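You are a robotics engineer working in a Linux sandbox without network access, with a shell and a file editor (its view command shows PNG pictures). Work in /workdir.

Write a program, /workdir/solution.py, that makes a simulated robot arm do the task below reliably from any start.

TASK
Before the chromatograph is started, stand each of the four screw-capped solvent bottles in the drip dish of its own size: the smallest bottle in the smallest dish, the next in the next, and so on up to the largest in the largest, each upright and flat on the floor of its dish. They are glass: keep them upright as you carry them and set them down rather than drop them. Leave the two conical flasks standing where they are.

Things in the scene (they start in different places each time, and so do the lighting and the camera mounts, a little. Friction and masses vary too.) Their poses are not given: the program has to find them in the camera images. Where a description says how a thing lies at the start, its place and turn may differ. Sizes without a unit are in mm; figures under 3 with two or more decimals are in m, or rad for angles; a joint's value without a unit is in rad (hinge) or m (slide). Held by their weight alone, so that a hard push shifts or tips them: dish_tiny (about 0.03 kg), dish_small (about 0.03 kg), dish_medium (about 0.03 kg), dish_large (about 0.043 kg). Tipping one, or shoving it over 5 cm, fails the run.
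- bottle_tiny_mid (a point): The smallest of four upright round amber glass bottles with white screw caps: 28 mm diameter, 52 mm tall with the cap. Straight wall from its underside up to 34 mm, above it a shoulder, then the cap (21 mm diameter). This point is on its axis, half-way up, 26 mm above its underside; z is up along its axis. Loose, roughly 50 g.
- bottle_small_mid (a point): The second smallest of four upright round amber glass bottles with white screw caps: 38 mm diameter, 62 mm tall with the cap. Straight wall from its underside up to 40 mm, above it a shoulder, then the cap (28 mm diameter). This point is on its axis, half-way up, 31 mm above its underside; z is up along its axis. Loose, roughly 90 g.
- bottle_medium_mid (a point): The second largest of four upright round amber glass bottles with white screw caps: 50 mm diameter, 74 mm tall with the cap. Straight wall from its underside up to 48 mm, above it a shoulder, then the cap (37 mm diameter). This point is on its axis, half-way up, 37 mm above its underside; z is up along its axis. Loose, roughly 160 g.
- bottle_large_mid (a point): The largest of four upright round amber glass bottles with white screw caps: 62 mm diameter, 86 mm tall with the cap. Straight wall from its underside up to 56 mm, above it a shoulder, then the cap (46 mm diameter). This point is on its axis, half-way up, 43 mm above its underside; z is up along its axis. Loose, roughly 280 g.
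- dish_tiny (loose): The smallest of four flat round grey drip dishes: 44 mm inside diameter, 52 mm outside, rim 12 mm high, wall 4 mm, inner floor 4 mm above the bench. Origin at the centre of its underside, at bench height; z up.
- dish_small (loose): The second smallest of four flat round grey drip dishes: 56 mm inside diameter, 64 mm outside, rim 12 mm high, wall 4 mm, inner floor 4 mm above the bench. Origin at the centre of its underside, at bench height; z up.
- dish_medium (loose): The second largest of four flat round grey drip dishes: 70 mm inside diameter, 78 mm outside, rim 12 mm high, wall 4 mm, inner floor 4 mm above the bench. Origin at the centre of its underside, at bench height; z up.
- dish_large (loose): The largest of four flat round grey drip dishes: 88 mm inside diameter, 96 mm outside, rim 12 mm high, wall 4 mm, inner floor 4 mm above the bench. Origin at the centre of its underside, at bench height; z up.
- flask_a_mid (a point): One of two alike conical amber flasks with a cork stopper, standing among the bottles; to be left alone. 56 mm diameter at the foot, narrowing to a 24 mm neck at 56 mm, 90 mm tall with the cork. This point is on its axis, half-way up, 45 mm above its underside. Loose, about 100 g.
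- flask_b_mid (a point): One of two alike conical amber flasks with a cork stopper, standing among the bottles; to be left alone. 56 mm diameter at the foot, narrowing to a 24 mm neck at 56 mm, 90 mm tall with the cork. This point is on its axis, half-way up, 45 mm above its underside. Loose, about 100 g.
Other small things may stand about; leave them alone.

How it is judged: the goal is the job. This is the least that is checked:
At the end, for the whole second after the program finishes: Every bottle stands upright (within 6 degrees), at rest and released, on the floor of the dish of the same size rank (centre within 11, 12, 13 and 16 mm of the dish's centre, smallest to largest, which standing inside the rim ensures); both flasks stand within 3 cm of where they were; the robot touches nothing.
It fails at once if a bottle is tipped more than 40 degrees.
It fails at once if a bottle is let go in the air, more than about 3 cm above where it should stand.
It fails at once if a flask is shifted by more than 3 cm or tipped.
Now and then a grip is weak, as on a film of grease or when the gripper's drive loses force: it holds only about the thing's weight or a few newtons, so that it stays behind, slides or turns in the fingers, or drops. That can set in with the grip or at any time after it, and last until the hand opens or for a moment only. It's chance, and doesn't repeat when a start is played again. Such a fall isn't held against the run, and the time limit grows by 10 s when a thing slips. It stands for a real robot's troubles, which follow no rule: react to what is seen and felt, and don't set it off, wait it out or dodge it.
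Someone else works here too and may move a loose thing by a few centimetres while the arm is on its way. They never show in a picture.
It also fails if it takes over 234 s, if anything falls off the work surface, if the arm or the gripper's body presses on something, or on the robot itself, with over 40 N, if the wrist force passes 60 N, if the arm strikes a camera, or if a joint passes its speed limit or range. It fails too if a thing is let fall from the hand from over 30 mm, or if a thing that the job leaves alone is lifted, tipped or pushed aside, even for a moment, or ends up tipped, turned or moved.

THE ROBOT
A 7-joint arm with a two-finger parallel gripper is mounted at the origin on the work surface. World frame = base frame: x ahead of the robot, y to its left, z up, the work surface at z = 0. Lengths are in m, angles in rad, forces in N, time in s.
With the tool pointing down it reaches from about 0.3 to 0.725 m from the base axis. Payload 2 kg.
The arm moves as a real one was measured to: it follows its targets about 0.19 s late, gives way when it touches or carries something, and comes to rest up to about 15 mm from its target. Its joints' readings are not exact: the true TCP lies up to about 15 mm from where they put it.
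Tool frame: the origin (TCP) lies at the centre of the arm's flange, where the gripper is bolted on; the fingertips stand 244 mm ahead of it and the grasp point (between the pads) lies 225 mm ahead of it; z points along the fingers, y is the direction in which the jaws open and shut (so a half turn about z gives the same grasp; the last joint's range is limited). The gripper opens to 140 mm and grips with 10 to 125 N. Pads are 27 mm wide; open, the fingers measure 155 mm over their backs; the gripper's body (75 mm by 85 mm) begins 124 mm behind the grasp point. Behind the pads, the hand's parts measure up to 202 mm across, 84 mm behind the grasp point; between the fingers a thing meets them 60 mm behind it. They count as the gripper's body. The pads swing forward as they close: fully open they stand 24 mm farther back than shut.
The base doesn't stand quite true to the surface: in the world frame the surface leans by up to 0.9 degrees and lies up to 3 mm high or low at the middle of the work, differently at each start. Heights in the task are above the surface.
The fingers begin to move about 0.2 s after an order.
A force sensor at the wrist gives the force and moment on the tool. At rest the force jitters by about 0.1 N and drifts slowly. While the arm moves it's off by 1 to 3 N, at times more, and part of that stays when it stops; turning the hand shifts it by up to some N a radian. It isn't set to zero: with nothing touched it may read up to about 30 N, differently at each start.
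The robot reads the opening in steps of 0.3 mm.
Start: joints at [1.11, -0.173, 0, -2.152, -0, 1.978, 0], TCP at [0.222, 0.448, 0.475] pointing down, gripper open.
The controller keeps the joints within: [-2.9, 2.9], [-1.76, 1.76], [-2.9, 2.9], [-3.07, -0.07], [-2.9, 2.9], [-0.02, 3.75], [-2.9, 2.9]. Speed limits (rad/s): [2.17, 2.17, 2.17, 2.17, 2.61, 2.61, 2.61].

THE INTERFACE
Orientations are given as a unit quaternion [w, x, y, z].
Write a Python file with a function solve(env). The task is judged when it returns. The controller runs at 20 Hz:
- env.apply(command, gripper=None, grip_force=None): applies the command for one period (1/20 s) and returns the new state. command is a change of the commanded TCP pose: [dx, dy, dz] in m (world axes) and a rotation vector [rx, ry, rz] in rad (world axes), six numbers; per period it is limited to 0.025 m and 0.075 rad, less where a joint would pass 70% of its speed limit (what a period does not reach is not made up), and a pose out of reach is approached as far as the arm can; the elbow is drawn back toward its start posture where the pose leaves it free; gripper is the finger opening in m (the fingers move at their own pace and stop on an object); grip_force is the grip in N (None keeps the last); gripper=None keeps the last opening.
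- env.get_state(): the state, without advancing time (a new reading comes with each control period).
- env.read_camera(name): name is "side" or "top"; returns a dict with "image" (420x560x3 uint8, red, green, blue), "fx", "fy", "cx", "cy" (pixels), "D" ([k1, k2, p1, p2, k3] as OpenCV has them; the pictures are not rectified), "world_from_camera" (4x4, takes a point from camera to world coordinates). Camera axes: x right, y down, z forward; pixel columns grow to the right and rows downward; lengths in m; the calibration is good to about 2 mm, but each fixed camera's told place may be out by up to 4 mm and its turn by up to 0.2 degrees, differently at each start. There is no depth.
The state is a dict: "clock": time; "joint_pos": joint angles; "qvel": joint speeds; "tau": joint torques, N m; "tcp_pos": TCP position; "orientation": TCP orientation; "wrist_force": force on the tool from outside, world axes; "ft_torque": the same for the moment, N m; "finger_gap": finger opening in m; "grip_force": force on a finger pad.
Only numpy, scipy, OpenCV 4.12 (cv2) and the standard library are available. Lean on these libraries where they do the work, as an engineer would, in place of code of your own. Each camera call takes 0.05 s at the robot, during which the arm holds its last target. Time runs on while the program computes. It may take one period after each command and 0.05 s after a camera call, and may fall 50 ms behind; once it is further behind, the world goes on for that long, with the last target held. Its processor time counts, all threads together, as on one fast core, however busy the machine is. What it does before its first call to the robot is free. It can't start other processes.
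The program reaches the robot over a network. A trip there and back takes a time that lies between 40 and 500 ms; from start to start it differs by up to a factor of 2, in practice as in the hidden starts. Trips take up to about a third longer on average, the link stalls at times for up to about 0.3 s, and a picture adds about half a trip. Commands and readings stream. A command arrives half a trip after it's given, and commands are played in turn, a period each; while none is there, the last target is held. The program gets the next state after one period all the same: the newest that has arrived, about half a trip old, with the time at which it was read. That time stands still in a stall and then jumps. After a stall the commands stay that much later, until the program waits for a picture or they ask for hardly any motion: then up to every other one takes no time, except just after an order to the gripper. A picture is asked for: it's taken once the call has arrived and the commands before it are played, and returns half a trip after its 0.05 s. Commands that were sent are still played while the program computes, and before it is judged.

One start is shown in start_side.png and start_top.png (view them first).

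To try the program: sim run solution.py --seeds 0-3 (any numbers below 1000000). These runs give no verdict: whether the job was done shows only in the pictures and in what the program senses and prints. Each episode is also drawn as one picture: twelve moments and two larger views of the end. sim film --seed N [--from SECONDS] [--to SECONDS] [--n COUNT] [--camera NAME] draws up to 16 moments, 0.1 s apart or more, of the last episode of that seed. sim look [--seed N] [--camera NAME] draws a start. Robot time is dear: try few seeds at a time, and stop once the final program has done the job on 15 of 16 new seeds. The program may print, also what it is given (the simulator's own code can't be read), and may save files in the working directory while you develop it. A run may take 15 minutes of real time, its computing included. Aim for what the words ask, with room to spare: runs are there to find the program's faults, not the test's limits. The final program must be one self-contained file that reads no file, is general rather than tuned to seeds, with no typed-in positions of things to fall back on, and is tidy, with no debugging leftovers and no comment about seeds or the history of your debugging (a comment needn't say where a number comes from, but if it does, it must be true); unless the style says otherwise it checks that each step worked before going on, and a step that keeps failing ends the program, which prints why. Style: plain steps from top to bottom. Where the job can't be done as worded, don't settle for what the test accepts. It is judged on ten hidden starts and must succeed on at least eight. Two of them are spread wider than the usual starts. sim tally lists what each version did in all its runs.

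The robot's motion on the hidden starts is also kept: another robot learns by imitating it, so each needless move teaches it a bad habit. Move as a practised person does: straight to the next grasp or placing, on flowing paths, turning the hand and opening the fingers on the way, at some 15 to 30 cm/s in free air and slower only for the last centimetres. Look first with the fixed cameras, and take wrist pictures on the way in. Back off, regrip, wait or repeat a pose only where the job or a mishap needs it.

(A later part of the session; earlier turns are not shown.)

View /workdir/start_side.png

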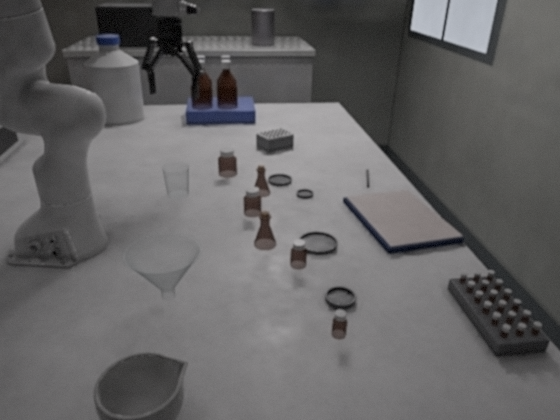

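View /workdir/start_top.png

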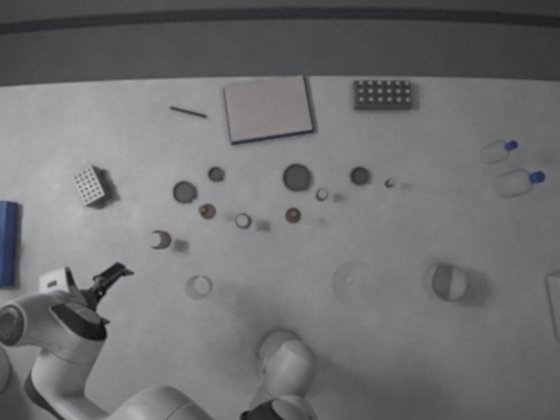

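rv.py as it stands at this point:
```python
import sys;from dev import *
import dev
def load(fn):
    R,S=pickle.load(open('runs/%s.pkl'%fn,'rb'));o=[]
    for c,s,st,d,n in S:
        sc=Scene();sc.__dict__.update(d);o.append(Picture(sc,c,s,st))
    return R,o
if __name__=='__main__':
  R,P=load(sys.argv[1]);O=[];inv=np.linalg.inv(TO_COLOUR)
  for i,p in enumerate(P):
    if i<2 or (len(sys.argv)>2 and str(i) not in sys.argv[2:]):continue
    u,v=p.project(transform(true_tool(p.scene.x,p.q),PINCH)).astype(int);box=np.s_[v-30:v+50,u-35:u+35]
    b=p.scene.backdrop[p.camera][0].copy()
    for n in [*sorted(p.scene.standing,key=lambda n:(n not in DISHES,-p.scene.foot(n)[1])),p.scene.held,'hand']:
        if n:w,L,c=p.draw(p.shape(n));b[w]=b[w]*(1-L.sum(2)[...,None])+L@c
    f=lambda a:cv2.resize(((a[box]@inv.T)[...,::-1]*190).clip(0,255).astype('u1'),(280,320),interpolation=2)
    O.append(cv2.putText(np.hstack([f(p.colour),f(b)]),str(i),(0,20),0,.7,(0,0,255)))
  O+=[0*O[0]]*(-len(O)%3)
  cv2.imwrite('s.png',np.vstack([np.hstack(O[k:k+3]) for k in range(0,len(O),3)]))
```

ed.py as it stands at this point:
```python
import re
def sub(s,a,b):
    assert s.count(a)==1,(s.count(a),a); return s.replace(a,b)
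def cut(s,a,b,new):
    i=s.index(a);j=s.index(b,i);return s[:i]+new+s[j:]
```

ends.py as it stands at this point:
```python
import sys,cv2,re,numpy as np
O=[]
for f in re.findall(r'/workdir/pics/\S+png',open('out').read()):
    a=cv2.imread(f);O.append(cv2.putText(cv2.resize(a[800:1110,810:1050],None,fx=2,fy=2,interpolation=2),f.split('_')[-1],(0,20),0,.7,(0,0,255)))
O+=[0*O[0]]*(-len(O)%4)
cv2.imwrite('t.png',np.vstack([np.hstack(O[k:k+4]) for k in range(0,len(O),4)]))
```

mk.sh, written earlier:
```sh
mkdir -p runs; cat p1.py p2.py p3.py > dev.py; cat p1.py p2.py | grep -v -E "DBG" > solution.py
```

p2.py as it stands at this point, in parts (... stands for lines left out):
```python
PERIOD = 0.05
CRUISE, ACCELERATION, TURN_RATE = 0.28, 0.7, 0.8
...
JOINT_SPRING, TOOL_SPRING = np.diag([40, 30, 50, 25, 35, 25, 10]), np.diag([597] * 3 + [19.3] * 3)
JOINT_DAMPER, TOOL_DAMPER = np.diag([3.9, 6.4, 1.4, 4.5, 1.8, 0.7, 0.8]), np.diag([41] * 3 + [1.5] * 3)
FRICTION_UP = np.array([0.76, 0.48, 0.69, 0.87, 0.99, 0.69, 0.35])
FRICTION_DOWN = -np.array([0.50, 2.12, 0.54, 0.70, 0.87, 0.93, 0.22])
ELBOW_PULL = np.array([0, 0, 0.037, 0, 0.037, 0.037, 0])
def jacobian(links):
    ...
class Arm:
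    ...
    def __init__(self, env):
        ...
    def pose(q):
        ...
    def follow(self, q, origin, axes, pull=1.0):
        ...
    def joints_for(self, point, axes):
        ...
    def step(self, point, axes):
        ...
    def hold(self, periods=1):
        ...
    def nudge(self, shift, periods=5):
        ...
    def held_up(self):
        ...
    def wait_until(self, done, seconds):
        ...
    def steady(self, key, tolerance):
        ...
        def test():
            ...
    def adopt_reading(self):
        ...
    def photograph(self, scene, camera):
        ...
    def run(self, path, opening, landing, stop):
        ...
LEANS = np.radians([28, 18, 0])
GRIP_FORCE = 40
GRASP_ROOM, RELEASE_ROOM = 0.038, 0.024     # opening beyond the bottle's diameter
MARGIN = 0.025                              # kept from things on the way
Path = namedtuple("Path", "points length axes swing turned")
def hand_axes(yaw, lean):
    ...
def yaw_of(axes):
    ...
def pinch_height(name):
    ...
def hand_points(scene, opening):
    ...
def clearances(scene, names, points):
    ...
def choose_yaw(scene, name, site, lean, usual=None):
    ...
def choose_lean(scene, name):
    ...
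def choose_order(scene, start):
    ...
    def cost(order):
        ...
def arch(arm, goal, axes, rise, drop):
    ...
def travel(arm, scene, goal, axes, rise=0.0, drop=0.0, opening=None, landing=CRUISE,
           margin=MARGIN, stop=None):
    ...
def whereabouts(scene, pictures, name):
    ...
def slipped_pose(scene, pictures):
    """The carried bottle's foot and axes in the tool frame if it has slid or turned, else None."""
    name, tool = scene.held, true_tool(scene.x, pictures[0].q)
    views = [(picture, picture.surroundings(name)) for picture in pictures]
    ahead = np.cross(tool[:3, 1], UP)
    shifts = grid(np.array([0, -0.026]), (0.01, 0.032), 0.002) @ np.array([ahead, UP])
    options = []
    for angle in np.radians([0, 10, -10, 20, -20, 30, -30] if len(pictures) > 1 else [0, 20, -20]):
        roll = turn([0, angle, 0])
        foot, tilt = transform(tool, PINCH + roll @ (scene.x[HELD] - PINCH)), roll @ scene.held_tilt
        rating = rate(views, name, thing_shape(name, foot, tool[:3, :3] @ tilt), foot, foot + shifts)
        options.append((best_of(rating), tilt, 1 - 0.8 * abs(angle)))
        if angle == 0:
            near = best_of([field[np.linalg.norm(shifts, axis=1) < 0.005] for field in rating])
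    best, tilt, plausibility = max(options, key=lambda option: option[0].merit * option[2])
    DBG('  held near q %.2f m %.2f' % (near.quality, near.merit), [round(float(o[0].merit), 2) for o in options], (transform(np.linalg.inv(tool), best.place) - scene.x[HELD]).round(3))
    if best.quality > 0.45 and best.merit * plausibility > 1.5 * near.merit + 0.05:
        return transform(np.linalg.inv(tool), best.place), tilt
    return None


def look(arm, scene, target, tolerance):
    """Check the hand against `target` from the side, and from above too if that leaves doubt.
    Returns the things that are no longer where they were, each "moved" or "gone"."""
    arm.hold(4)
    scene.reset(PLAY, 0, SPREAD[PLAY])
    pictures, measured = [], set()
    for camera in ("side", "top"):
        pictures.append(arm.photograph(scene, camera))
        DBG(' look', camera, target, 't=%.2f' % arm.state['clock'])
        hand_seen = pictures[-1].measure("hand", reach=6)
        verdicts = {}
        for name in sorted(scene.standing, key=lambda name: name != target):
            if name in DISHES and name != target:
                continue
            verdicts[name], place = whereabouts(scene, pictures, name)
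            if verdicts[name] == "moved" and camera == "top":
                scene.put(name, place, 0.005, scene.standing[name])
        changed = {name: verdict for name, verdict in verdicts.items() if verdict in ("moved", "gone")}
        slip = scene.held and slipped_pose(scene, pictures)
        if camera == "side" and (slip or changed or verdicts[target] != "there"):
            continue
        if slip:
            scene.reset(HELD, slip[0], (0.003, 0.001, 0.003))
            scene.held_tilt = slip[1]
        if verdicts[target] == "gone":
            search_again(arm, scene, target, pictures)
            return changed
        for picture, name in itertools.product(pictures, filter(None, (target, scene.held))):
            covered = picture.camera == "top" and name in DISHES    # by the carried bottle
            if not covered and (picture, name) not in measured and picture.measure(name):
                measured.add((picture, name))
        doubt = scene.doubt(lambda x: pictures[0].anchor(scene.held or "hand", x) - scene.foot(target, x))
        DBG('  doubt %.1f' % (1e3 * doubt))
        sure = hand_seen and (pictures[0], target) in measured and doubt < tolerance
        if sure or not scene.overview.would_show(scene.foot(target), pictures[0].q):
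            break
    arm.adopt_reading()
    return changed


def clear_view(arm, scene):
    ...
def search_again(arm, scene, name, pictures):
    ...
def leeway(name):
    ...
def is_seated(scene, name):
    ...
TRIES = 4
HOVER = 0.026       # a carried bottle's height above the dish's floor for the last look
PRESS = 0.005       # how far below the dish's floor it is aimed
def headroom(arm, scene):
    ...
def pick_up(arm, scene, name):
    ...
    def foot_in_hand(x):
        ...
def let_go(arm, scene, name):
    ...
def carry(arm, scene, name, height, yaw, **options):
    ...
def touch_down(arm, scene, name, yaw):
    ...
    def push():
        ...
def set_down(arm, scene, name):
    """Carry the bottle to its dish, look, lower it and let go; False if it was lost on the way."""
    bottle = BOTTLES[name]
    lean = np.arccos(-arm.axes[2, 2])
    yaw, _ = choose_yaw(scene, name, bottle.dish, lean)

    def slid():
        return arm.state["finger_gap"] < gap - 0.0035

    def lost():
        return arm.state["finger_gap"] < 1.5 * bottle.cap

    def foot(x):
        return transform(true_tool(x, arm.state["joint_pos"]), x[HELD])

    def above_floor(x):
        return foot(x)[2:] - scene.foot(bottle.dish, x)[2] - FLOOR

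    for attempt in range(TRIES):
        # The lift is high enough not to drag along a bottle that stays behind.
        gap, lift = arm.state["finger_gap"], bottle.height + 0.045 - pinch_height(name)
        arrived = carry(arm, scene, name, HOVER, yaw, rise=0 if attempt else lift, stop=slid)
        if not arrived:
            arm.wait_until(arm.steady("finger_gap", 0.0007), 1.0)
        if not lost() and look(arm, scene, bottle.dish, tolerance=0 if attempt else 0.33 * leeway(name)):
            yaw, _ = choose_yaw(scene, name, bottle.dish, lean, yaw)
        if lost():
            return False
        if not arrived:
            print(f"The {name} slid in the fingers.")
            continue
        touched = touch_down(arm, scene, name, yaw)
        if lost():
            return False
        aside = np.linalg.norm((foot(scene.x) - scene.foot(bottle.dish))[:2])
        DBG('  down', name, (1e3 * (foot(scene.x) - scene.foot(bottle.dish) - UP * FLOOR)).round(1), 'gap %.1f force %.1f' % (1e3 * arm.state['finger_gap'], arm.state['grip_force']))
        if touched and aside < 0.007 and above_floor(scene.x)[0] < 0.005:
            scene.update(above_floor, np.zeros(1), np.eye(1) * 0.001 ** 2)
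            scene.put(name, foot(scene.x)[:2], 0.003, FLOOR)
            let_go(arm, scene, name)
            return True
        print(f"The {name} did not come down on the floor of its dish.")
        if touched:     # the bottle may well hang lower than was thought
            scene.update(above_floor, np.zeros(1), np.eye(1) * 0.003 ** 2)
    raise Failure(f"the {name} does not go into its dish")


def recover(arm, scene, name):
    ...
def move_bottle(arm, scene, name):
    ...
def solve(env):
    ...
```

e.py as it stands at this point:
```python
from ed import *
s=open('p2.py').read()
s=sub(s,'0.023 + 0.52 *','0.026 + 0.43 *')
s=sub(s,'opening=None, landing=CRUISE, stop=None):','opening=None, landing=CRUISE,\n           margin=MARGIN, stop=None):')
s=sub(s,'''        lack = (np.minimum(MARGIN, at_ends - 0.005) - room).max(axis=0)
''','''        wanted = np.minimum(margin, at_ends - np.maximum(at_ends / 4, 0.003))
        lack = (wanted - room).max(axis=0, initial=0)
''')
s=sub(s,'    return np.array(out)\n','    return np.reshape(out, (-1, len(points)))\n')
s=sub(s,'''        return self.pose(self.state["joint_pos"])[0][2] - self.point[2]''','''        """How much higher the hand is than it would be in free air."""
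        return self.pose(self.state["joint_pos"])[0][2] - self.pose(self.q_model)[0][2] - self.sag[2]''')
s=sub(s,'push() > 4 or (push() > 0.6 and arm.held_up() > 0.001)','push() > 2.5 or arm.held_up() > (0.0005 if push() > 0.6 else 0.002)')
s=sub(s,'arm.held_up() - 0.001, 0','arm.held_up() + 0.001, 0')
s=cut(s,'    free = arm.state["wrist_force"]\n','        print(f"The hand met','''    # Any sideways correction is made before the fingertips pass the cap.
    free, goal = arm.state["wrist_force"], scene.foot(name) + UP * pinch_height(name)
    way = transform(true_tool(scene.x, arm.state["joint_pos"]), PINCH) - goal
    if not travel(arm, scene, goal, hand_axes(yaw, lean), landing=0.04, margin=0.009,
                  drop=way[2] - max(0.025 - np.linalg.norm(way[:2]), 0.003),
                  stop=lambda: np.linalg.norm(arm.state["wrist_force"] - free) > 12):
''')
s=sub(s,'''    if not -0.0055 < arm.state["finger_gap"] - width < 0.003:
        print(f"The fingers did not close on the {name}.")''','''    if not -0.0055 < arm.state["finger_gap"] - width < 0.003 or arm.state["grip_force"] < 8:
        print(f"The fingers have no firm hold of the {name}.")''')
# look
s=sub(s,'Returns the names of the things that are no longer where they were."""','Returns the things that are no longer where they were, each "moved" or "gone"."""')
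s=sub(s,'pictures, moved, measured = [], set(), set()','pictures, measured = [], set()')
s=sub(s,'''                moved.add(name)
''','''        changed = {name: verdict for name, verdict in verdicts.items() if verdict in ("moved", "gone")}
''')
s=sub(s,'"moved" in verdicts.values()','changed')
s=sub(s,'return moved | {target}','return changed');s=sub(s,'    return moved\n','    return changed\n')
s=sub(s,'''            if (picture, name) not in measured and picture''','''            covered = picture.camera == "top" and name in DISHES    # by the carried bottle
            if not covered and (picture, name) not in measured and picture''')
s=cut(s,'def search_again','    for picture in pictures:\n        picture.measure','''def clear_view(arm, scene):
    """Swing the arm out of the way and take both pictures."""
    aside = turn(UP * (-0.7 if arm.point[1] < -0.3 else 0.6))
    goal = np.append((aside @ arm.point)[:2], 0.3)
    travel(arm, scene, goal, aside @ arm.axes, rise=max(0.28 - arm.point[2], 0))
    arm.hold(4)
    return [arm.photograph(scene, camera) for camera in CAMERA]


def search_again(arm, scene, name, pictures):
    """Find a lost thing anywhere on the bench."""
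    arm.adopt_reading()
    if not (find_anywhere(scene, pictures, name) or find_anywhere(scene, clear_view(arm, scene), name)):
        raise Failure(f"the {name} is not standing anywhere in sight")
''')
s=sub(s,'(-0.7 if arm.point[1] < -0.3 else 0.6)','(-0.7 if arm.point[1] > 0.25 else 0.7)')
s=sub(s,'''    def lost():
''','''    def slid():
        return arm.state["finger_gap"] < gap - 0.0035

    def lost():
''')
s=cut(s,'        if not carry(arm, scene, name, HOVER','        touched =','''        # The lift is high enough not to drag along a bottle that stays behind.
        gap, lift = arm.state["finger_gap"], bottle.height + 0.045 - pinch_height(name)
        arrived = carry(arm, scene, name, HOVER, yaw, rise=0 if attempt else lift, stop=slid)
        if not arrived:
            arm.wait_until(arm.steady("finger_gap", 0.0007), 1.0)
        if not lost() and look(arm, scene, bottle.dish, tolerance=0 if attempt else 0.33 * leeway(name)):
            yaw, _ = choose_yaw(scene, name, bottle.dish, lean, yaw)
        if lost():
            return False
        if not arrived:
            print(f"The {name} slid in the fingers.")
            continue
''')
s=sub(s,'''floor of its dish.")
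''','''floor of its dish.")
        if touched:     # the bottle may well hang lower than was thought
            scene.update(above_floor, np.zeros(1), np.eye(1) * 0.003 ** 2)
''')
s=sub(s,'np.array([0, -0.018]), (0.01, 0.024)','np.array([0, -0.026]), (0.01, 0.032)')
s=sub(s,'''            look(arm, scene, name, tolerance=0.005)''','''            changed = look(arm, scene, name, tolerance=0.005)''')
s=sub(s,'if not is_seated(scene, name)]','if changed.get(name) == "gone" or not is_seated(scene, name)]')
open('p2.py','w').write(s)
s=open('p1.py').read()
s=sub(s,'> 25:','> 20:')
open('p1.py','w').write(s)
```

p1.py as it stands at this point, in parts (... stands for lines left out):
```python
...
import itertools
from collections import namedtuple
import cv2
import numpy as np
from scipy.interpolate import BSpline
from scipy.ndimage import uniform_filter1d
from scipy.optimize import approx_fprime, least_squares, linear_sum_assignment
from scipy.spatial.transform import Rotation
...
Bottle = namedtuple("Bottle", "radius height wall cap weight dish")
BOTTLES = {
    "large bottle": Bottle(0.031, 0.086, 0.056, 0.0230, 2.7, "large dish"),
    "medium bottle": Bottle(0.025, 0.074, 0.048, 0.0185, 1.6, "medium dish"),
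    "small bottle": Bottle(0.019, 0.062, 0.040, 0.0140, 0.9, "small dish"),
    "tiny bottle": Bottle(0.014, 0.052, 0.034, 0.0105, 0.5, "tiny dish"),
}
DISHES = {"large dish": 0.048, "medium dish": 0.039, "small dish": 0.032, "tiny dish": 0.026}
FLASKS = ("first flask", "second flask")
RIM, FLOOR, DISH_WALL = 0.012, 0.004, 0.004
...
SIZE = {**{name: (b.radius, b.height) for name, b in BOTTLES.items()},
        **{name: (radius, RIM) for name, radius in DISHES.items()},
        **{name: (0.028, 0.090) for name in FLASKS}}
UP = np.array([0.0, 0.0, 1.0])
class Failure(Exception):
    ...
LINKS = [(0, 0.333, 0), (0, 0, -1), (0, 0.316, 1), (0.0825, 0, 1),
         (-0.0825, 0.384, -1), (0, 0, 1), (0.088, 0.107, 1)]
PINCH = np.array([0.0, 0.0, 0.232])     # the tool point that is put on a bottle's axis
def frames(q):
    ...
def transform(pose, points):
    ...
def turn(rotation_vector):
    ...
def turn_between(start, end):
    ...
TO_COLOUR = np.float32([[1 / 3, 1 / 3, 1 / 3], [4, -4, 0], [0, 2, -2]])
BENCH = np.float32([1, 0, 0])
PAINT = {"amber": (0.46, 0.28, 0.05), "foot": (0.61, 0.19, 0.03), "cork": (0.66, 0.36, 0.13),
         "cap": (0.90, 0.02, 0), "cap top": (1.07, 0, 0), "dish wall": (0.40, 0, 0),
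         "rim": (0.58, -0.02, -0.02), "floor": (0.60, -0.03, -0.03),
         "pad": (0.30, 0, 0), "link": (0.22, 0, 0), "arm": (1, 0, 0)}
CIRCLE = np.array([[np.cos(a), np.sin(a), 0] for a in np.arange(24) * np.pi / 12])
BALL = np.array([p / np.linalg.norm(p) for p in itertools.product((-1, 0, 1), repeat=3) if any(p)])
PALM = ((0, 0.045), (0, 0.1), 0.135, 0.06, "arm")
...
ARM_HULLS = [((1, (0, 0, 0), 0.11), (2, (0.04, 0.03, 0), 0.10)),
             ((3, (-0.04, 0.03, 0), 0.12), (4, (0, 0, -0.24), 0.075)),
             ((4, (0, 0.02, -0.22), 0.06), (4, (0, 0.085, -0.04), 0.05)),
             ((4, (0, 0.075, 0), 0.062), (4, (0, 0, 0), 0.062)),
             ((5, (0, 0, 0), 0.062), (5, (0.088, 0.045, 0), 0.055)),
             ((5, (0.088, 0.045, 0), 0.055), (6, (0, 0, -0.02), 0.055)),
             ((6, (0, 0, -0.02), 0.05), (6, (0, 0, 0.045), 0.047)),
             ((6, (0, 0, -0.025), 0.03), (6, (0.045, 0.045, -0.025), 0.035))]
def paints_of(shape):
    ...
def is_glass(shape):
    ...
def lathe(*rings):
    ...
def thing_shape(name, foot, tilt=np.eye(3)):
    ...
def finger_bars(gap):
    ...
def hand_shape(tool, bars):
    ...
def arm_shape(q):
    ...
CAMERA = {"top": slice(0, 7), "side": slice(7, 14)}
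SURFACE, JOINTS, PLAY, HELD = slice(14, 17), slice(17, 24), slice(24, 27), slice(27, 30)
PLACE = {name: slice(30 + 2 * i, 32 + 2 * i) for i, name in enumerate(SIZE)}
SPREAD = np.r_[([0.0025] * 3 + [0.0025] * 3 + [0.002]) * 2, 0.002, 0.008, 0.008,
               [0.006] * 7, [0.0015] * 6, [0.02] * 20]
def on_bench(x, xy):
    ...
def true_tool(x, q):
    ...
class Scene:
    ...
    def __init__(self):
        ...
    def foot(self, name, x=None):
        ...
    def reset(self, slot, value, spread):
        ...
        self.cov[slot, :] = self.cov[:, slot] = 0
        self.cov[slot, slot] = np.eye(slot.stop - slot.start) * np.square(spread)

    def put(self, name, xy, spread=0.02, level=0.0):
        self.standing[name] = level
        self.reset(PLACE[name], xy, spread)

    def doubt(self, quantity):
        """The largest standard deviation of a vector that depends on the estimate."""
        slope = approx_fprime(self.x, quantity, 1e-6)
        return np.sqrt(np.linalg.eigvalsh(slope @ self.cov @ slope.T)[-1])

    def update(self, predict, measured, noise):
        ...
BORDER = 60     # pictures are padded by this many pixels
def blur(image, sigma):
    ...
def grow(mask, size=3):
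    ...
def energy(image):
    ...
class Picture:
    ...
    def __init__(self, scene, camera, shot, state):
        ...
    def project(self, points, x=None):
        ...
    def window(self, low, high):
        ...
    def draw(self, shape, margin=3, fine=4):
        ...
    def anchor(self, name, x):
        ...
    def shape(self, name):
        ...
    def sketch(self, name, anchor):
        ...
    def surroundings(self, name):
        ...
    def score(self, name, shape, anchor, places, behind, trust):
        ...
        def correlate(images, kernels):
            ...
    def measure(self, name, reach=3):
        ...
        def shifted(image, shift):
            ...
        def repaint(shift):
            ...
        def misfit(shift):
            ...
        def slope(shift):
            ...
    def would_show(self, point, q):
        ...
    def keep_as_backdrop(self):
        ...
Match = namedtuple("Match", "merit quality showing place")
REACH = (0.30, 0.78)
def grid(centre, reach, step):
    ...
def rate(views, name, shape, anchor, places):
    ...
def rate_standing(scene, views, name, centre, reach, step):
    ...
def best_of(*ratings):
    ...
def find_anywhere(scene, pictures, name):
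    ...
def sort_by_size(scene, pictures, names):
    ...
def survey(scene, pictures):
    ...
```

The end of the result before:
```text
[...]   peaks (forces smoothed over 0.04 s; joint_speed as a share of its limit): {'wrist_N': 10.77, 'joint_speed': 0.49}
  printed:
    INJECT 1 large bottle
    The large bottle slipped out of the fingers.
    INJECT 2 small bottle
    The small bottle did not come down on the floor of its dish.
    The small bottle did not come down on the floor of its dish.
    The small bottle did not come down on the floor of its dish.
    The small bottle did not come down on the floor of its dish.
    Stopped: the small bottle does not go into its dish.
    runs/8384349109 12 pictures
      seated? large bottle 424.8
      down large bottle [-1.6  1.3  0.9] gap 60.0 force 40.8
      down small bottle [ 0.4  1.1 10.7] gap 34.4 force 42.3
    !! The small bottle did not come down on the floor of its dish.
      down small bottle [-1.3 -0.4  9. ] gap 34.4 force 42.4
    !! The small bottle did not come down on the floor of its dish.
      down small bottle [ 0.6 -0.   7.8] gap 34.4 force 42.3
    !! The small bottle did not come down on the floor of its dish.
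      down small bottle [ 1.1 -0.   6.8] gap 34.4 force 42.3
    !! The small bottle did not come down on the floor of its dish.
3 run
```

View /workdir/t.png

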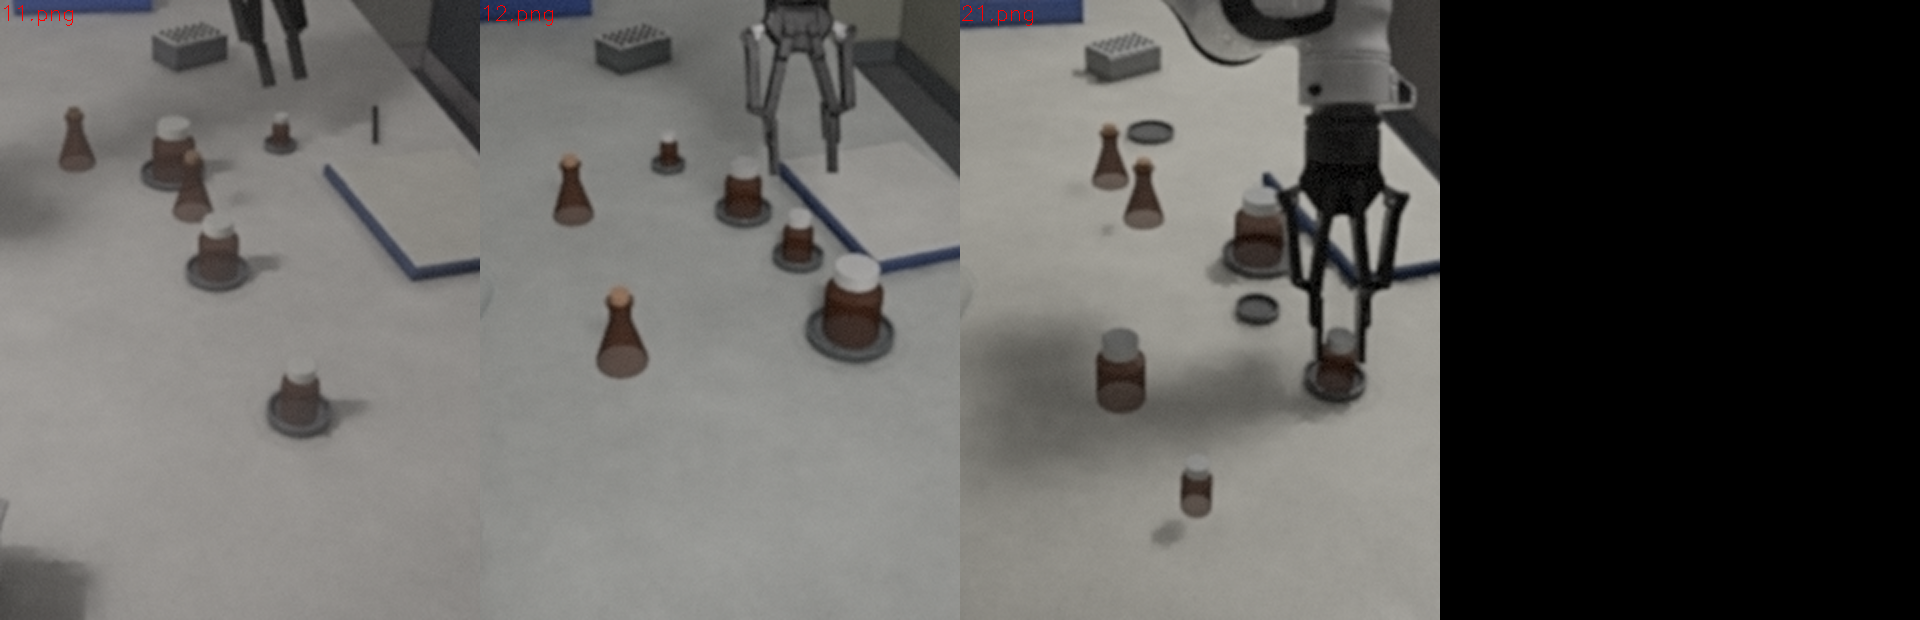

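```bash
cd /workdir; grep -A30 "INJECT 2" runs/8384349109.txt; grep -A50 "INJECT 2" runs/8460408374.txt;grep -A20 "INJECT 2" runs/8421635199.txt;  grep -A20 "INJECT 1" runs/8421635199.txt; python3 rv.py 8384349109 8 9 10; cp s.png t.png;  python3 rv.py 8460408374 9 10 11 12 13 14;cat runs/7[67]*.txt | grep "held near"
```

View /workdir/t.png

View /workdir/s.png

```text
!! INJECT 2 small bottle
  travel t=26.7 [ 0.661 -0.271  0.062] yaw -9 extra [0. 0.] lack 0.000 room 0.043
 look side small dish t=29.73
    fit side hand rms 0.073 vis 0.59    upd [-0.806   0.7165] [0.2522 0.2963] chi2 1.0
  held near q 0.86 m 1.82 [2.56, 2.12, 2.05] [0.011 0.    0.012]
    fit side small dish rms 0.117 vis 0.72    upd [-0.1235  0.4225] [0.3374 0.3339] chi2 1.2
    fit side small bottle rms 0.052 vis 0.64    upd [-1.0921  5.0067] [0.3054 0.3208] chi2 47.3
  doubt 2.8
  rest: off [ 1.2 -0.4 -3.2] sag [ 1.5 -1.2 -2.1 -1.2 -3.3 -3.1]
  travel t=29.7 [ 0.661 -0.271  0.03 ] yaw -9 extra [0. 0.] lack 0.000 room 0.097
  touch t=31.07 push 6.1 held_up 16.0
  down small bottle [ 0.4  1.1 10.7] gap 34.4 force 42.3
!! The small bottle did not come down on the floor of its dish.
    upd [-0.0107] [0.003] chi2 9.2
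  travel t=31.1 [ 0.661 -0.271  0.063] yaw -9 extra [0. 0.] lack 0.000 room 0.095
 look side small dish t=32.63
    fit side hand rms 0.074 vis 0.60    upd [-0.0173  0.3798] [0.2523 0.2967] chi2 0.2
  held near q 0.90 m 3.43 [3.98, 3.44, 3.41] [0.012 0.    0.01 ]
    fit side small dish rms 0.110 vis 0.83    upd [0.1209 0.3827] [0.3235 0.3199] chi2 1.2
    fit side small bottle rms 0.084 vis 0.73    upd [-0.3328 -0.6605] [0.3496 0.4496] chi2 0.8
  doubt 2.6
  rest: off [0.1 2.1 3.5] sag [ 1.3  0.8  2.6 -1.4 -3.  -3.8]
  travel t=32.6 [ 0.661 -0.273  0.031] yaw -9 extra [0. 0.] lack 0.000 room 0.098
  touch t=34.01 push 6.9 held_up 14.3
  down small bottle [-1.3 -0.4  9. ] gap 34.4 force 42.4
!! The small bottle did not come down on the floor of its dish.
    upd [-0.009] [0.003] chi2 6.9
  travel t=34.0 [ 0.66  -0.273  0.063] yaw -9 extra [0. 0.] lack 0.000 room 0.096
 look side small dish t=35.61
    fit side hand rms 0.070 vis 0.59    upd [0.0578 0.0885] [0.2521 0.2925] chi2 0.0
  held near q 0.85 m 1.85 [1.85, 1.84, 1.84] [-0.  0. -0.]
!! INJECT 2 large bottle
  travel t=28.0 [0.479 0.191 0.064] yaw 17 extra [0.  0.1] lack 0.000 room 0.025
 look side large dish t=30.34
    fit side hand rms 0.065 vis 0.58    upd [-0.3022 -0.3327] [0.2528 0.2921] chi2 0.3
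  held near q 0.37 m 0.06 [5.99, 6.0, 4.26] [0.028 0.001 0.039]
 look top large dish t=31.24
    fit top hand rms 0.075 vis 0.14    upd [-0.2339  0.2417] [0.4302 0.3466] chi2 0.4
  held near q 0.37 m 0.06 [4.78, 5.84, 3.27, 5.31, 2.44, 3.51, 2.37] [0.023 0.001 0.033]
    fit side large dish rms 0.040 vis 0.31    upd [0.1817 0.0394] [0.3383 0.3131] chi2 0.2
    fit side large bottle rms 0.072 vis 0.88    upd [-0.4527 -0.4582] [0.2858 0.2926] chi2 0.7
    fit top large bottle rms 0.073 vis 0.63    upd [-1.0624 -2.341 ] [0.6358 0.4944] chi2 22.4
  doubt 3.4
  rest: off [-2.  -1.4 -0.2] sag [ 0.2  1.4 -0.4 -2.9  2.5  0.4]
!! The large bottle slid in the fingers.
  travel t=31.2 [0.476 0.199 0.101] yaw 17 extra [0.04 0.1 ] lack 0.000 room 0.027
 look side large dish t=34.58
    fit side hand rms 0.057 vis 0.45    upd [-0.3915  0.2194] [0.2594 0.32  ] chi2 0.5
  held near q 0.84 m 4.08 [6.3, 4.6, 4.55] [0.017 0.    0.005]
 look top large dish t=35.47
    fit top hand rms 0.058 vis 0.45    upd [ 0.4091 -0.3274] [0.2783 0.2544] chi2 1.2
  held near q 0.80 m 3.71 [5.62, 5.1, 5.53, 3.36, 4.25, 1.92, 2.95] [0.017 0.    0.005]
    fit side large dish rms 0.070 vis 0.29    upd [-0.3882 -0.297 ] [0.3435 0.3377] chi2 1.6
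    fit side large bottle rms 0.056 vis 0.66    upd [-0.5645 -0.7389] [0.2806 0.3002] chi2 1.1
    fit top large bottle rms 0.051 vis 0.22    upd [2.3806 0.0904] [0.3542 0.3842] chi2 10.2
  doubt 1.6
  rest: off [ 1.4 -1.9 -0.6] sag [ 1.5 -0.3 -2.7 -3.9  3.5 -1.5]
  travel t=35.5 [0.479 0.193 0.081] yaw 17 extra [0. 0.] lack 0.000 room 0.052
  touch t=37.08 push 3.6 held_up 10.8
  down large bottle [-0.  -2.7  5.4] gap 43.0 force 43.4
!! The large bottle did not come down on the floor of its dish.
    upd [-0.0054] [0.003] chi2 2.8
  travel t=37.1 [0.479 0.193 0.112] yaw 17 extra [0. 0.] lack 0.000 room 0.052
 look side large dish t=38.67
    fit side hand rms 0.052 vis 0.50    upd [0.1281 0.3531] [0.2574 0.2982] chi2 0.3
  held near q 0.94 m 9.46 [9.46, 5.27, 9.14] [-0.  0. -0.]
    fit side large dish rms 0.046 vis 0.48    upd [-0.2071 -0.3475] [0.2911 0.286 ] chi2 1.6
    fit side large bottle rms 0.063 vis 0.77    upd [ 0.3365 -0.3694] [0.2815 0.333 ] chi2 1.1
  doubt 2.3
 look top large dish t=39.58
    fit top hand rms 0.056 vis 0.45    upd [0.2216 0.2167] [0.2914 0.2549] chi2 0.6
  held near q 0.93 m 9.88 [9.88, 7.83, 9.97, 4.92, 8.68, 1.9, 5.68] [-0.  0.  0.]
    fit top large bottle rms 0.059 vis 0.23    upd [0.3593 0.5257] [0.3718 0.408 ] chi2 1.7
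  doubt 1.4
  rest: off [0.5 0.4 4.5] sag [ 1.4 -0.7  2.9  2.5 -5.1 -3.7]
  travel t=39.6 [0.479 0.194 0.08 ] yaw 17 extra [0. 0.] lack 0.000 room 0.052
  touch t=41.34 push 6.5 held_up 9.7
  down large bottle [-0.  -4.   4.5] gap 43.0 force 43.5
    upd [-0.0045] [0.001] chi2 9.4
PICK small bottle lean 28
  travel t=41.6 [ 0.422 -0.42   0.1  ] yaw -18 extra [0.02 0.  ] lack 0.000 room 0.006
 look side small bottle t=45.67
!! INJECT 2 medium bottle
  travel t=27.0 [0.622 0.07  0.065] yaw 5 extra [0. 0.] lack 0.000 room 0.106
 look side medium dish t=29.32
    fit side hand rms 0.074 vis 0.65    upd [-0.2038  0.1683] [0.2558 0.3196] chi2 0.1
  held near q 0.58 m 0.44 [4.43, 3.18, 3.68] [0.019 0.001 0.019]
 look top medium dish t=30.02
    fit top hand rms 0.061 vis 0.15    upd [-0.3282 -0.1759] [0.4431 0.3153] chi2 0.3
  held near q 0.59 m 0.55 [4.35, 4.32, 3.73, 3.26, 2.83, 1.69, 2.1] [0.01  0.    0.019]
    fit side medium dish rms 0.053 vis 0.35    upd [ 0.0905 -0.0798] [0.2774 0.2879] chi2 0.1
    fit side medium bottle rms 0.061 vis 0.57    upd [-0.9051 -0.4652] [0.2909 0.2932] chi2 2.1
    hidden top medium bottle
  doubt 3.0
  rest: off [ 0.2 -0.4 -3.6] sag [ 0.5  0.8 -2.9  0.7  1.1 -0.4]
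  travel t=30.0 [0.623 0.067 0.056] yaw 5 extra [0. 0.] lack 0.000 room 0.139
  touch t=31.68 push -0.1 held_up 3.6
  down medium bottle [-2.4 -1.9 -1.8] gap 46.1 force 41.3
    upd [0.0018] [0.001] chi2 0.8
PICK tiny bottle lean 28
  travel t=31.9 [ 0.5   -0.249  0.091] yaw -31 extra [0. 0.] lack 0.000 room 0.008
 look side tiny bottle t=34.92
    fit side hand rms 0.093 vis 0.64    upd [-0.9799 -0.0792] [0.2601 0.3193] chi2 1.0
!! INJECT 1 large bottle
  travel t=8.4 [ 0.675 -0.209  0.075] yaw -7 extra [0.   0.08] lack 0.000 room 0.030
!! The large bottle slipped out of the fingers.
  rest: off [-3.  -1.1  4. ] sag [-0.7 -1.8  5.   4.  -0.3  1.3]
  find large bottle [0.556 0.44 ] q 0.87 merit 12.17 second 0.56
    hidden top large bottle
    fit side large bottle rms 0.152 vis 1.00    upd [ 0.1674 -0.6526] [0.3374 0.3686] chi2 0.8
  seated? large bottle 663.7
PICK large bottle lean 28
  travel t=11.4 [0.557 0.443 0.12 ] yaw 51 extra [0. 0.] lack 0.000 room 0.029
 look side large bottle t=13.62
    fit side hand rms 0.083 vis 0.67    upd [0.1576 0.069 ] [0.2742 0.3274] chi2 0.1
    fit side large bottle rms 0.133 vis 1.00    upd [-0.0164  0.056 ] [0.3257 0.3514] chi2 0.0
  doubt 3.3
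 look top large bottle t=14.32
    fit top hand rms 0.062 vis 0.37    upd [0.4763 0.0622] [0.2946 0.2646] chi2 0.5
    fit top large bottle rms 0.037 vis 0.74    upd [ 0.3715 -0.1376] [0.2647 0.263 ] chi2 0.5
  doubt 1.7
  rest: off [ 3.8  0.8 -6.2] sag [ 0.2 -0.6 -0.7  0.7  0.2 -4.2]
  travel t=14.3 [0.557 0.442 0.037] yaw 51 extra [0. 0.] lack 0.000 room 0.021
  gripped t=16.38 gap 59.7 force 42.1
  held near q 0.88 m 1.01 [1.04, 0.85, 0.85] [ 0.009  0.    -0.   ]
  held near q 0.89 m 1.08 [1.08, 1.01, 0.97, 0.75, 0.81, 0.44, 0.71] [ 0. -0. -0.]
  held near q 0.86 m 1.55 [1.66, 0.91, 1.53] [0.013 0.    0.002]
  held near q 0.95 m 7.87 [7.93, 4.9, 6.78] [0.012 0.    0.001]
  held near q 0.89 m 1.47 [1.47, 1.3, 1.34] [ 0.004  0.    -0.   ]
  held near q 0.90 m 2.19 [2.2, 1.67, 2.2] [ 0.008  0.    -0.002]
  held near q 0.93 m 2.56 [2.56, 2.42, 2.28, 2.05, 2.07, 1.4, 1.96] [-0. -0.  0.]
  held near q 0.95 m 10.30 [10.31, 7.07, 9.27] [0.011 0.    0.003]
  held near q 0.95 m 6.80 [6.86, 4.27, 4.95] [0.012 0.    0.001]
  held near q 0.92 m 2.83 [2.83, 2.53, 2.63] [-0.  0. -0.]
  held near q 0.91 m 2.46 [2.58, 2.17, 2.23] [ 0.006  0.    -0.001]
  held near q 0.91 m 2.52 [2.52, 2.44, 2.15, 1.97, 1.87, 1.42, 1.78] [-0. -0. -0.]
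  held near q 0.96 m 8.00 [8.0, 6.28, 7.06] [0.004 0.    0.003]
  held near q 0.88 m 1.43 [1.43, 0.95, 1.5] [-0.  0. -0.]
  held near q 0.90 m 1.62 [1.62, 1.49, 1.6, 1.32, 1.56, 1.04, 1.44] [-0.  0. -0.]
  held near q 0.90 m 4.74 [4.74, 2.06, 4.74] [-0.004 -0.    -0.003]
  held near q 0.92 m 2.89 [3.09, 2.6, 2.79] [0.008 0.    0.002]
  held near q 0.91 m 5.92 [5.93, 3.64, 5.76] [0.011 0.    0.003]
  held near q 0.92 m 7.50 [7.68, 3.63, 5.97] [0.014 0.    0.004]
  held near q 0.89 m 1.38 [1.44, 1.37, 1.25] [0.008 0.    0.002]
  held near q 0.90 m 1.51 [1.51, 1.46, 1.33, 1.23, 1.16, 0.83, 1.05] [-0.  0. -0.]
  held near q 0.72 m 0.13 [0.13, 0.1, 0.11] [0.005 0.    0.002]
  held near q 0.72 m 0.13 [0.13, 0.12, 0.11, 0.08, 0.1, 0.05, 0.08] [-0.  0. -0.]
  held near q 0.91 m 3.90 [3.9, 3.06, 3.53] [-0.  0. -0.]
  held near q 0.87 m 2.02 [2.02, 1.51, 2.06] [-0.  0.  0.]
  held near q 0.94 m 3.59 [3.68, 3.17, 3.2] [0.01  0.    0.002]
  held near q 0.90 m 3.10 [3.18, 1.78, 2.55] [0.013 0.    0.002]
  held near q 0.90 m 3.33 [3.33, 2.76, 2.8, 2.0, 2.1, 1.25, 1.3] [ 0.  0. -0.]
  held near q 0.90 m 1.95 [2.01, 1.52, 1.75] [0.011 0.    0.003]
  held near q 0.94 m 6.42 [6.49, 3.57, 5.0] [ 0.011  0.    -0.001]
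  held near q 0.80 m 0.35 [0.35, 0.3, 0.34] [0.005 0.    0.002]
  held near q 0.80 m 0.36 [0.36, 0.34, 0.28, 0.25, 0.23, 0.16, 0.2] [0.001 0.    0.002]
  held near q 0.84 m 0.75 [0.9, 0.82, 0.79] [0.009 0.    0.009]
  held near q 0.84 m 0.80 [0.8, 0.71, 0.8, 0.56, 0.74, 0.34, 0.68] [0.002 0.    0.004]
  held near q 0.90 m 4.29 [4.49, 2.9, 4.65] [ 0.009 -0.    -0.005]
  held near q 0.89 m 4.76 [4.76, 2.62, 4.24] [0.013 0.    0.002]
  held near q 0.88 m 2.40 [2.43, 1.84, 2.53] [0.012 0.    0.001]
```

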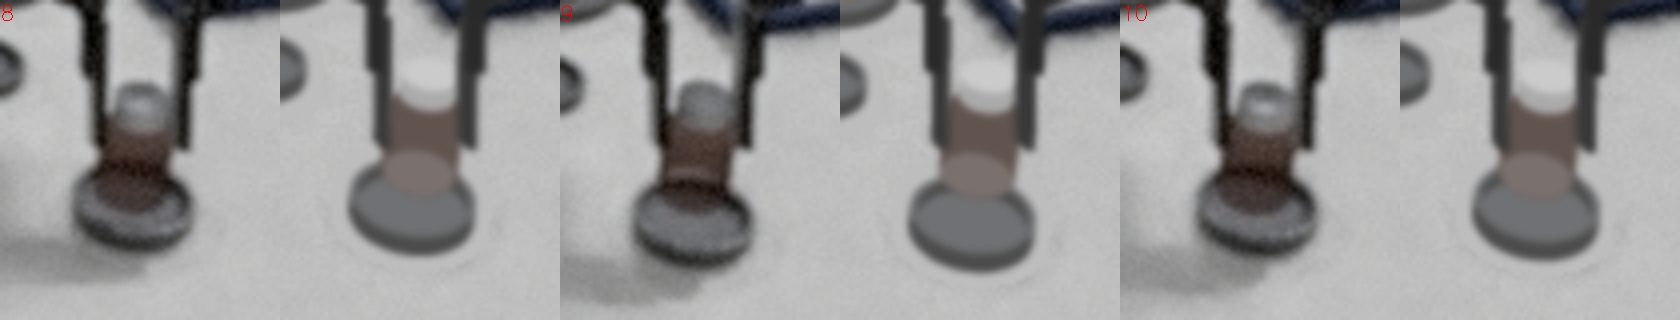

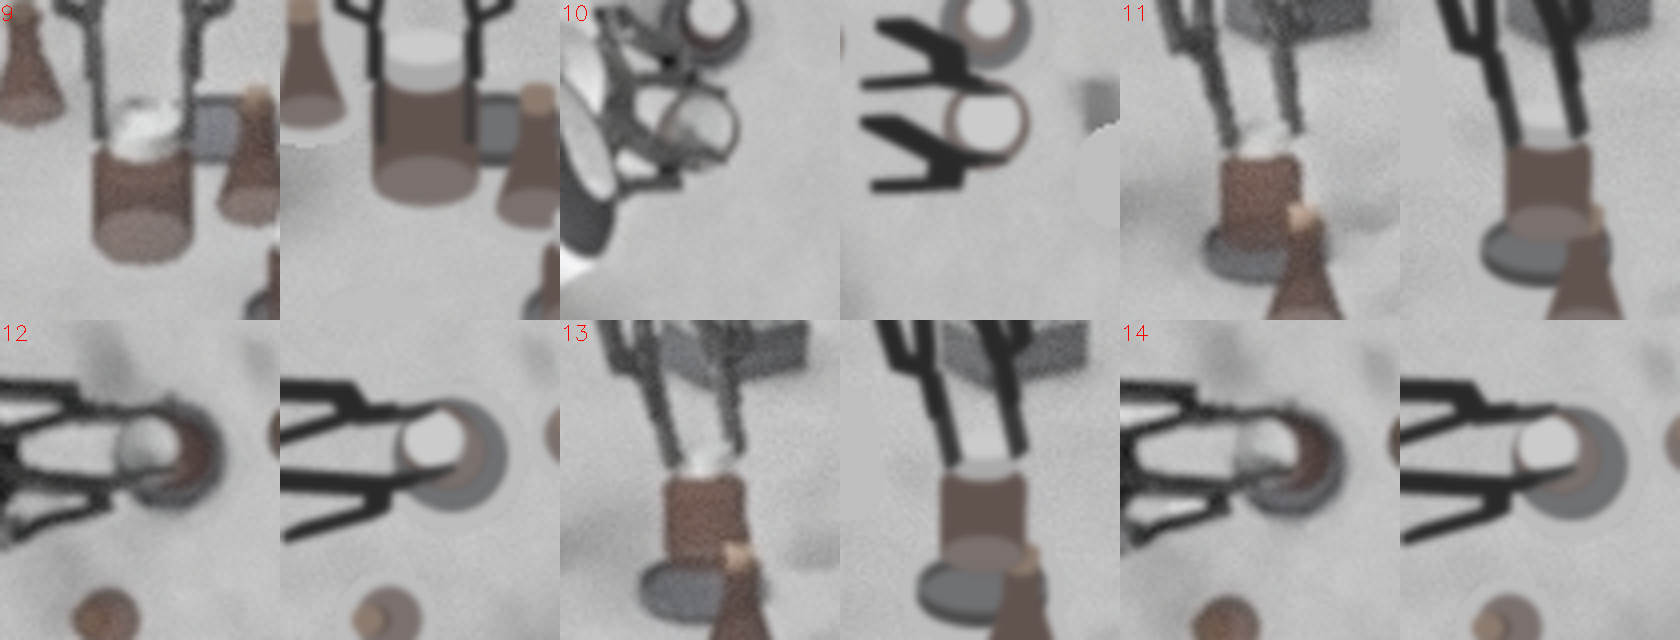

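```bash
cd /workdir; cat > e.py <<'E'
from ed import *
s=open('p2.py').read()
s=cut(s,'    options = []\n','def look(','''    options = []
    for angle in np.radians([0, 12, -12, 24, -24, 36, -36] if len(pictures) > 1 else [0, 24, -24]):
        roll = turn([0, angle, 0])
        foot, tilt = transform(tool, PINCH + roll @ (scene.x[HELD] - PINCH)), roll @ scene.held_tilt
        rating = rate(views, name, thing_shape(name, foot, tool[:3, :3] @ tilt), foot, foot + shifts)
        # Sliding straight down is likeliest; anything else must fit clearly better.
        rating.merit[:] *= (1 - 12 * np.abs(shifts @ ahead)) * (0.7 if angle else 1)
        options.append((best_of(rating), tilt))
        if angle == 0:
            near = best_of([field[np.linalg.norm(shifts, axis=1) < 0.005] for field in rating])
    best, tilt = max(options, key=lambda option: option[0].merit)
    DBG('  held near q %.2f m %.2f' % (near.quality, near.merit), [round(float(o[0].merit), 2) for o in options], (transform(np.linalg.inv(tool), best.place) - scene.x[HELD]).round(3))
    if best.quality > 0.45 and best.merit > 1.12 * near.merit + 0.08:
        return transform(np.linalg.inv(tool), best.place), tilt
    return None


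''')
s=sub(s,'''            scene.reset(HELD, slip[0], (0.003, 0.001, 0.003))
            scene.held_tilt = slip[1]
''','''            scene.reset(HELD, slip[0], 0.002)
            scene.held_tilt = slip[1]
            scene.allow_slide()
''')
s=cut(s,'        if touched:     # the','    raise Failure(f"the {name} does not go','''        # It has met the rim, or hangs lower than was thought: the next look will tell.
        # If that has not helped, the touch is believed.
        scene.allow_slide()
        if touched and attempt:
            scene.update(above_floor, np.zeros(1), np.eye(1) * 0.001 ** 2)
''')
s=sub(s,'''        if touched and aside < 0.007 and above_floor(scene.x)[0] < 0.005:
''','''        if touched and aside < leeway(name) - 0.001 and above_floor(scene.x)[0] < 0.005:
''')
s=sub(s,'TRIES = 4','TRIES = 5')
open('p2.py','w').write(s)
s=open('p1.py').read()
s=sub(s,'''    def doubt(''','''    def allow_slide(self):
        axis = self.held_tilt[:, 2]
        self.cov[HELD, HELD] += 0.008 ** 2 * np.outer(axis, axis)

    def doubt(''')
open('p1.py','w').write(s)
E
python3 e.py; sh mk.sh; cat dev.py p4.py > inj.py; sim run inj.py --seeds 11,21,13 > out; grep -v drawn out; python3 ends.py; sim tally | tail -3
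```

View /workdir/t.png

```text
seed 11: ran (69.0 s, 3.38 s of it while the program computed)
  peaks (forces smoothed over 0.04 s; joint_speed as a share of its limit): {'wrist_N': 9.18, 'joint_speed': 0.42}
  printed:
    INJECT 1 medium bottle
    The medium bottle slipped out of the fingers.
    INJECT 2 large bottle
    The large bottle slid in the fingers.
    INJECT 3 small bottle
    INJECT 4 tiny bottle
    The tiny bottle did not come down on the floor of its dish.
    All four bottles stand in their dishes.
    runs/8640437806 22 pictures
      seated? medium bottle 475.1
      down medium bottle [-1.6  1.  -0.8] gap 47.4 force 39.9
      down large bottle [ 0.5 -2.3  4.8] gap 43.3 force 41.8
      where small dish moved near q 0.45 m 0.05 s 3.39 best q 0.91 m 2.64 [-0.018  0.022]
      where small dish moved near q 0.42 m 0.04 s 3.56 best q 0.92 m 3.32 [-0.02   0.022]
      down small bottle [-3.5  0.3  0.3] gap 34.8 force 41.3
      down tiny bottle [ 1.  -1.1  9.6] gap 25.0 force 42.0
    !! The tiny bottle did not come down on the floor of its dish.
      down tiny bottle [ 1.2 -1.1  3.9] gap 25.0 force 42.0
      seated? large bottle 0.6
      seated? medium bottle 2.9
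      seated? small bottle 3.5
      seated? tiny bottle 1.7
seed 21: ran (62.58 s, 3.03 s of it while the program computed)
  peaks (forces smoothed over 0.04 s; joint_speed as a share of its limit): {'wrist_N': 9.34, 'joint_speed': 0.49}
  printed:
    INJECT 1 large bottle
    The large bottle slipped out of the fingers.
    INJECT 2 small bottle
    INJECT 3 tiny bottle
    INJECT 4 medium bottle
    The medium bottle did not come down on the floor of its dish.
    All four bottles stand in their dishes.
    runs/8625969859 18 pictures
      seated? large bottle 424.9
      down large bottle [-1.6  1.2  0.8] gap 60.0 force 40.8
      down small bottle [-3.6  3.8 -2.6] gap 34.4 force 41.9
      where tiny dish moved near q 0.38 m 0.03 s 4.18 best q 0.88 m 2.64 [-0.02   0.022]
      where tiny dish moved near q 0.43 m 0.08 s 4.95 best q 0.84 m 3.07 [-0.022  0.02 ]
      down tiny bottle [-1.7 -1.   1. ] gap 24.6 force 41.9
      down medium bottle [-0.  -2.4  8.5] gap 47.7 force 40.6
    !! The medium bottle did not come down on the floor of its dish.
      down medium bottle [-1.2 -2.3  0. ] gap 47.7 force 40.5
      seated? large bottle 3.0
      seated? medium bottle 5.0
      seated? small bottle 4.9
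      seated? tiny bottle 1.6
seed 13: ran (56.97 s, 2.98 s of it while the program computed)
  peaks (forces smoothed over 0.04 s; joint_speed as a share of its limit): {'wrist_N': 10.07, 'joint_speed': 0.36}; upsets: ['bottle_tiny was moved 32 mm at 3.5 s']
  printed:
    INJECT 1 tiny bottle
    The tiny bottle slipped out of the fingers.
    INJECT 2 medium bottle
    INJECT 3 large bottle
    INJECT 4 small bottle
    The small bottle did not come down on the floor of its dish.
    All four bottles stand in their dishes.
    runs/8624434721 19 pictures
      where tiny bottle moved near q 0.41 m 0.05 s 2.84 best q 0.85 m 2.16 [-0.018 -0.028]
      where tiny bottle moved near q 0.41 m 0.06 s 3.38 best q 0.77 m 1.76 [-0.018 -0.026]
      seated? tiny bottle 204.5
      down tiny bottle [-2.2 -0.7 -2.2] gap 25.0 force 40.4
      down medium bottle [-0.2 -1.5  0.3] gap 46.5 force 42.1
      where large dish moved near q 0.29 m 0.01 s 5.48 best q 0.89 m 2.58 [-0.018  0.024]
      where large dish moved near q 0.32 m 0.02 s 6.50 best q 0.91 m 4.13 [-0.02   0.022]
      down large bottle [-1.3 -0.6 -0.2] gap 60.0 force 41.8
      down small bottle [-0.7 -1.   9. ] gap 35.4 force 40.4
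    !! The small bottle did not come down on the floor of its dish.
      down small bottle [-1.5 -1.3  0.9] gap 35.4 force 40.3
      seated? large bottle 1.4
      seated? medium bottle 1.5
      seated? small bottle 3.3
      seated? tiny bottle 2.7
3 run
version 6, inj.py: 3 runs, on seeds 11-12,21; peak wrist force 11 N, highest fall 1 mm, largest shift of a thing to be left alone 0 mm
version 7, inj.py: 3 runs, on seeds 11,13,21; peak wrist force 10 N, highest fall 0 mm, largest shift of a thing to be left alone 0 mm
The program as it stands hasn't run.
```

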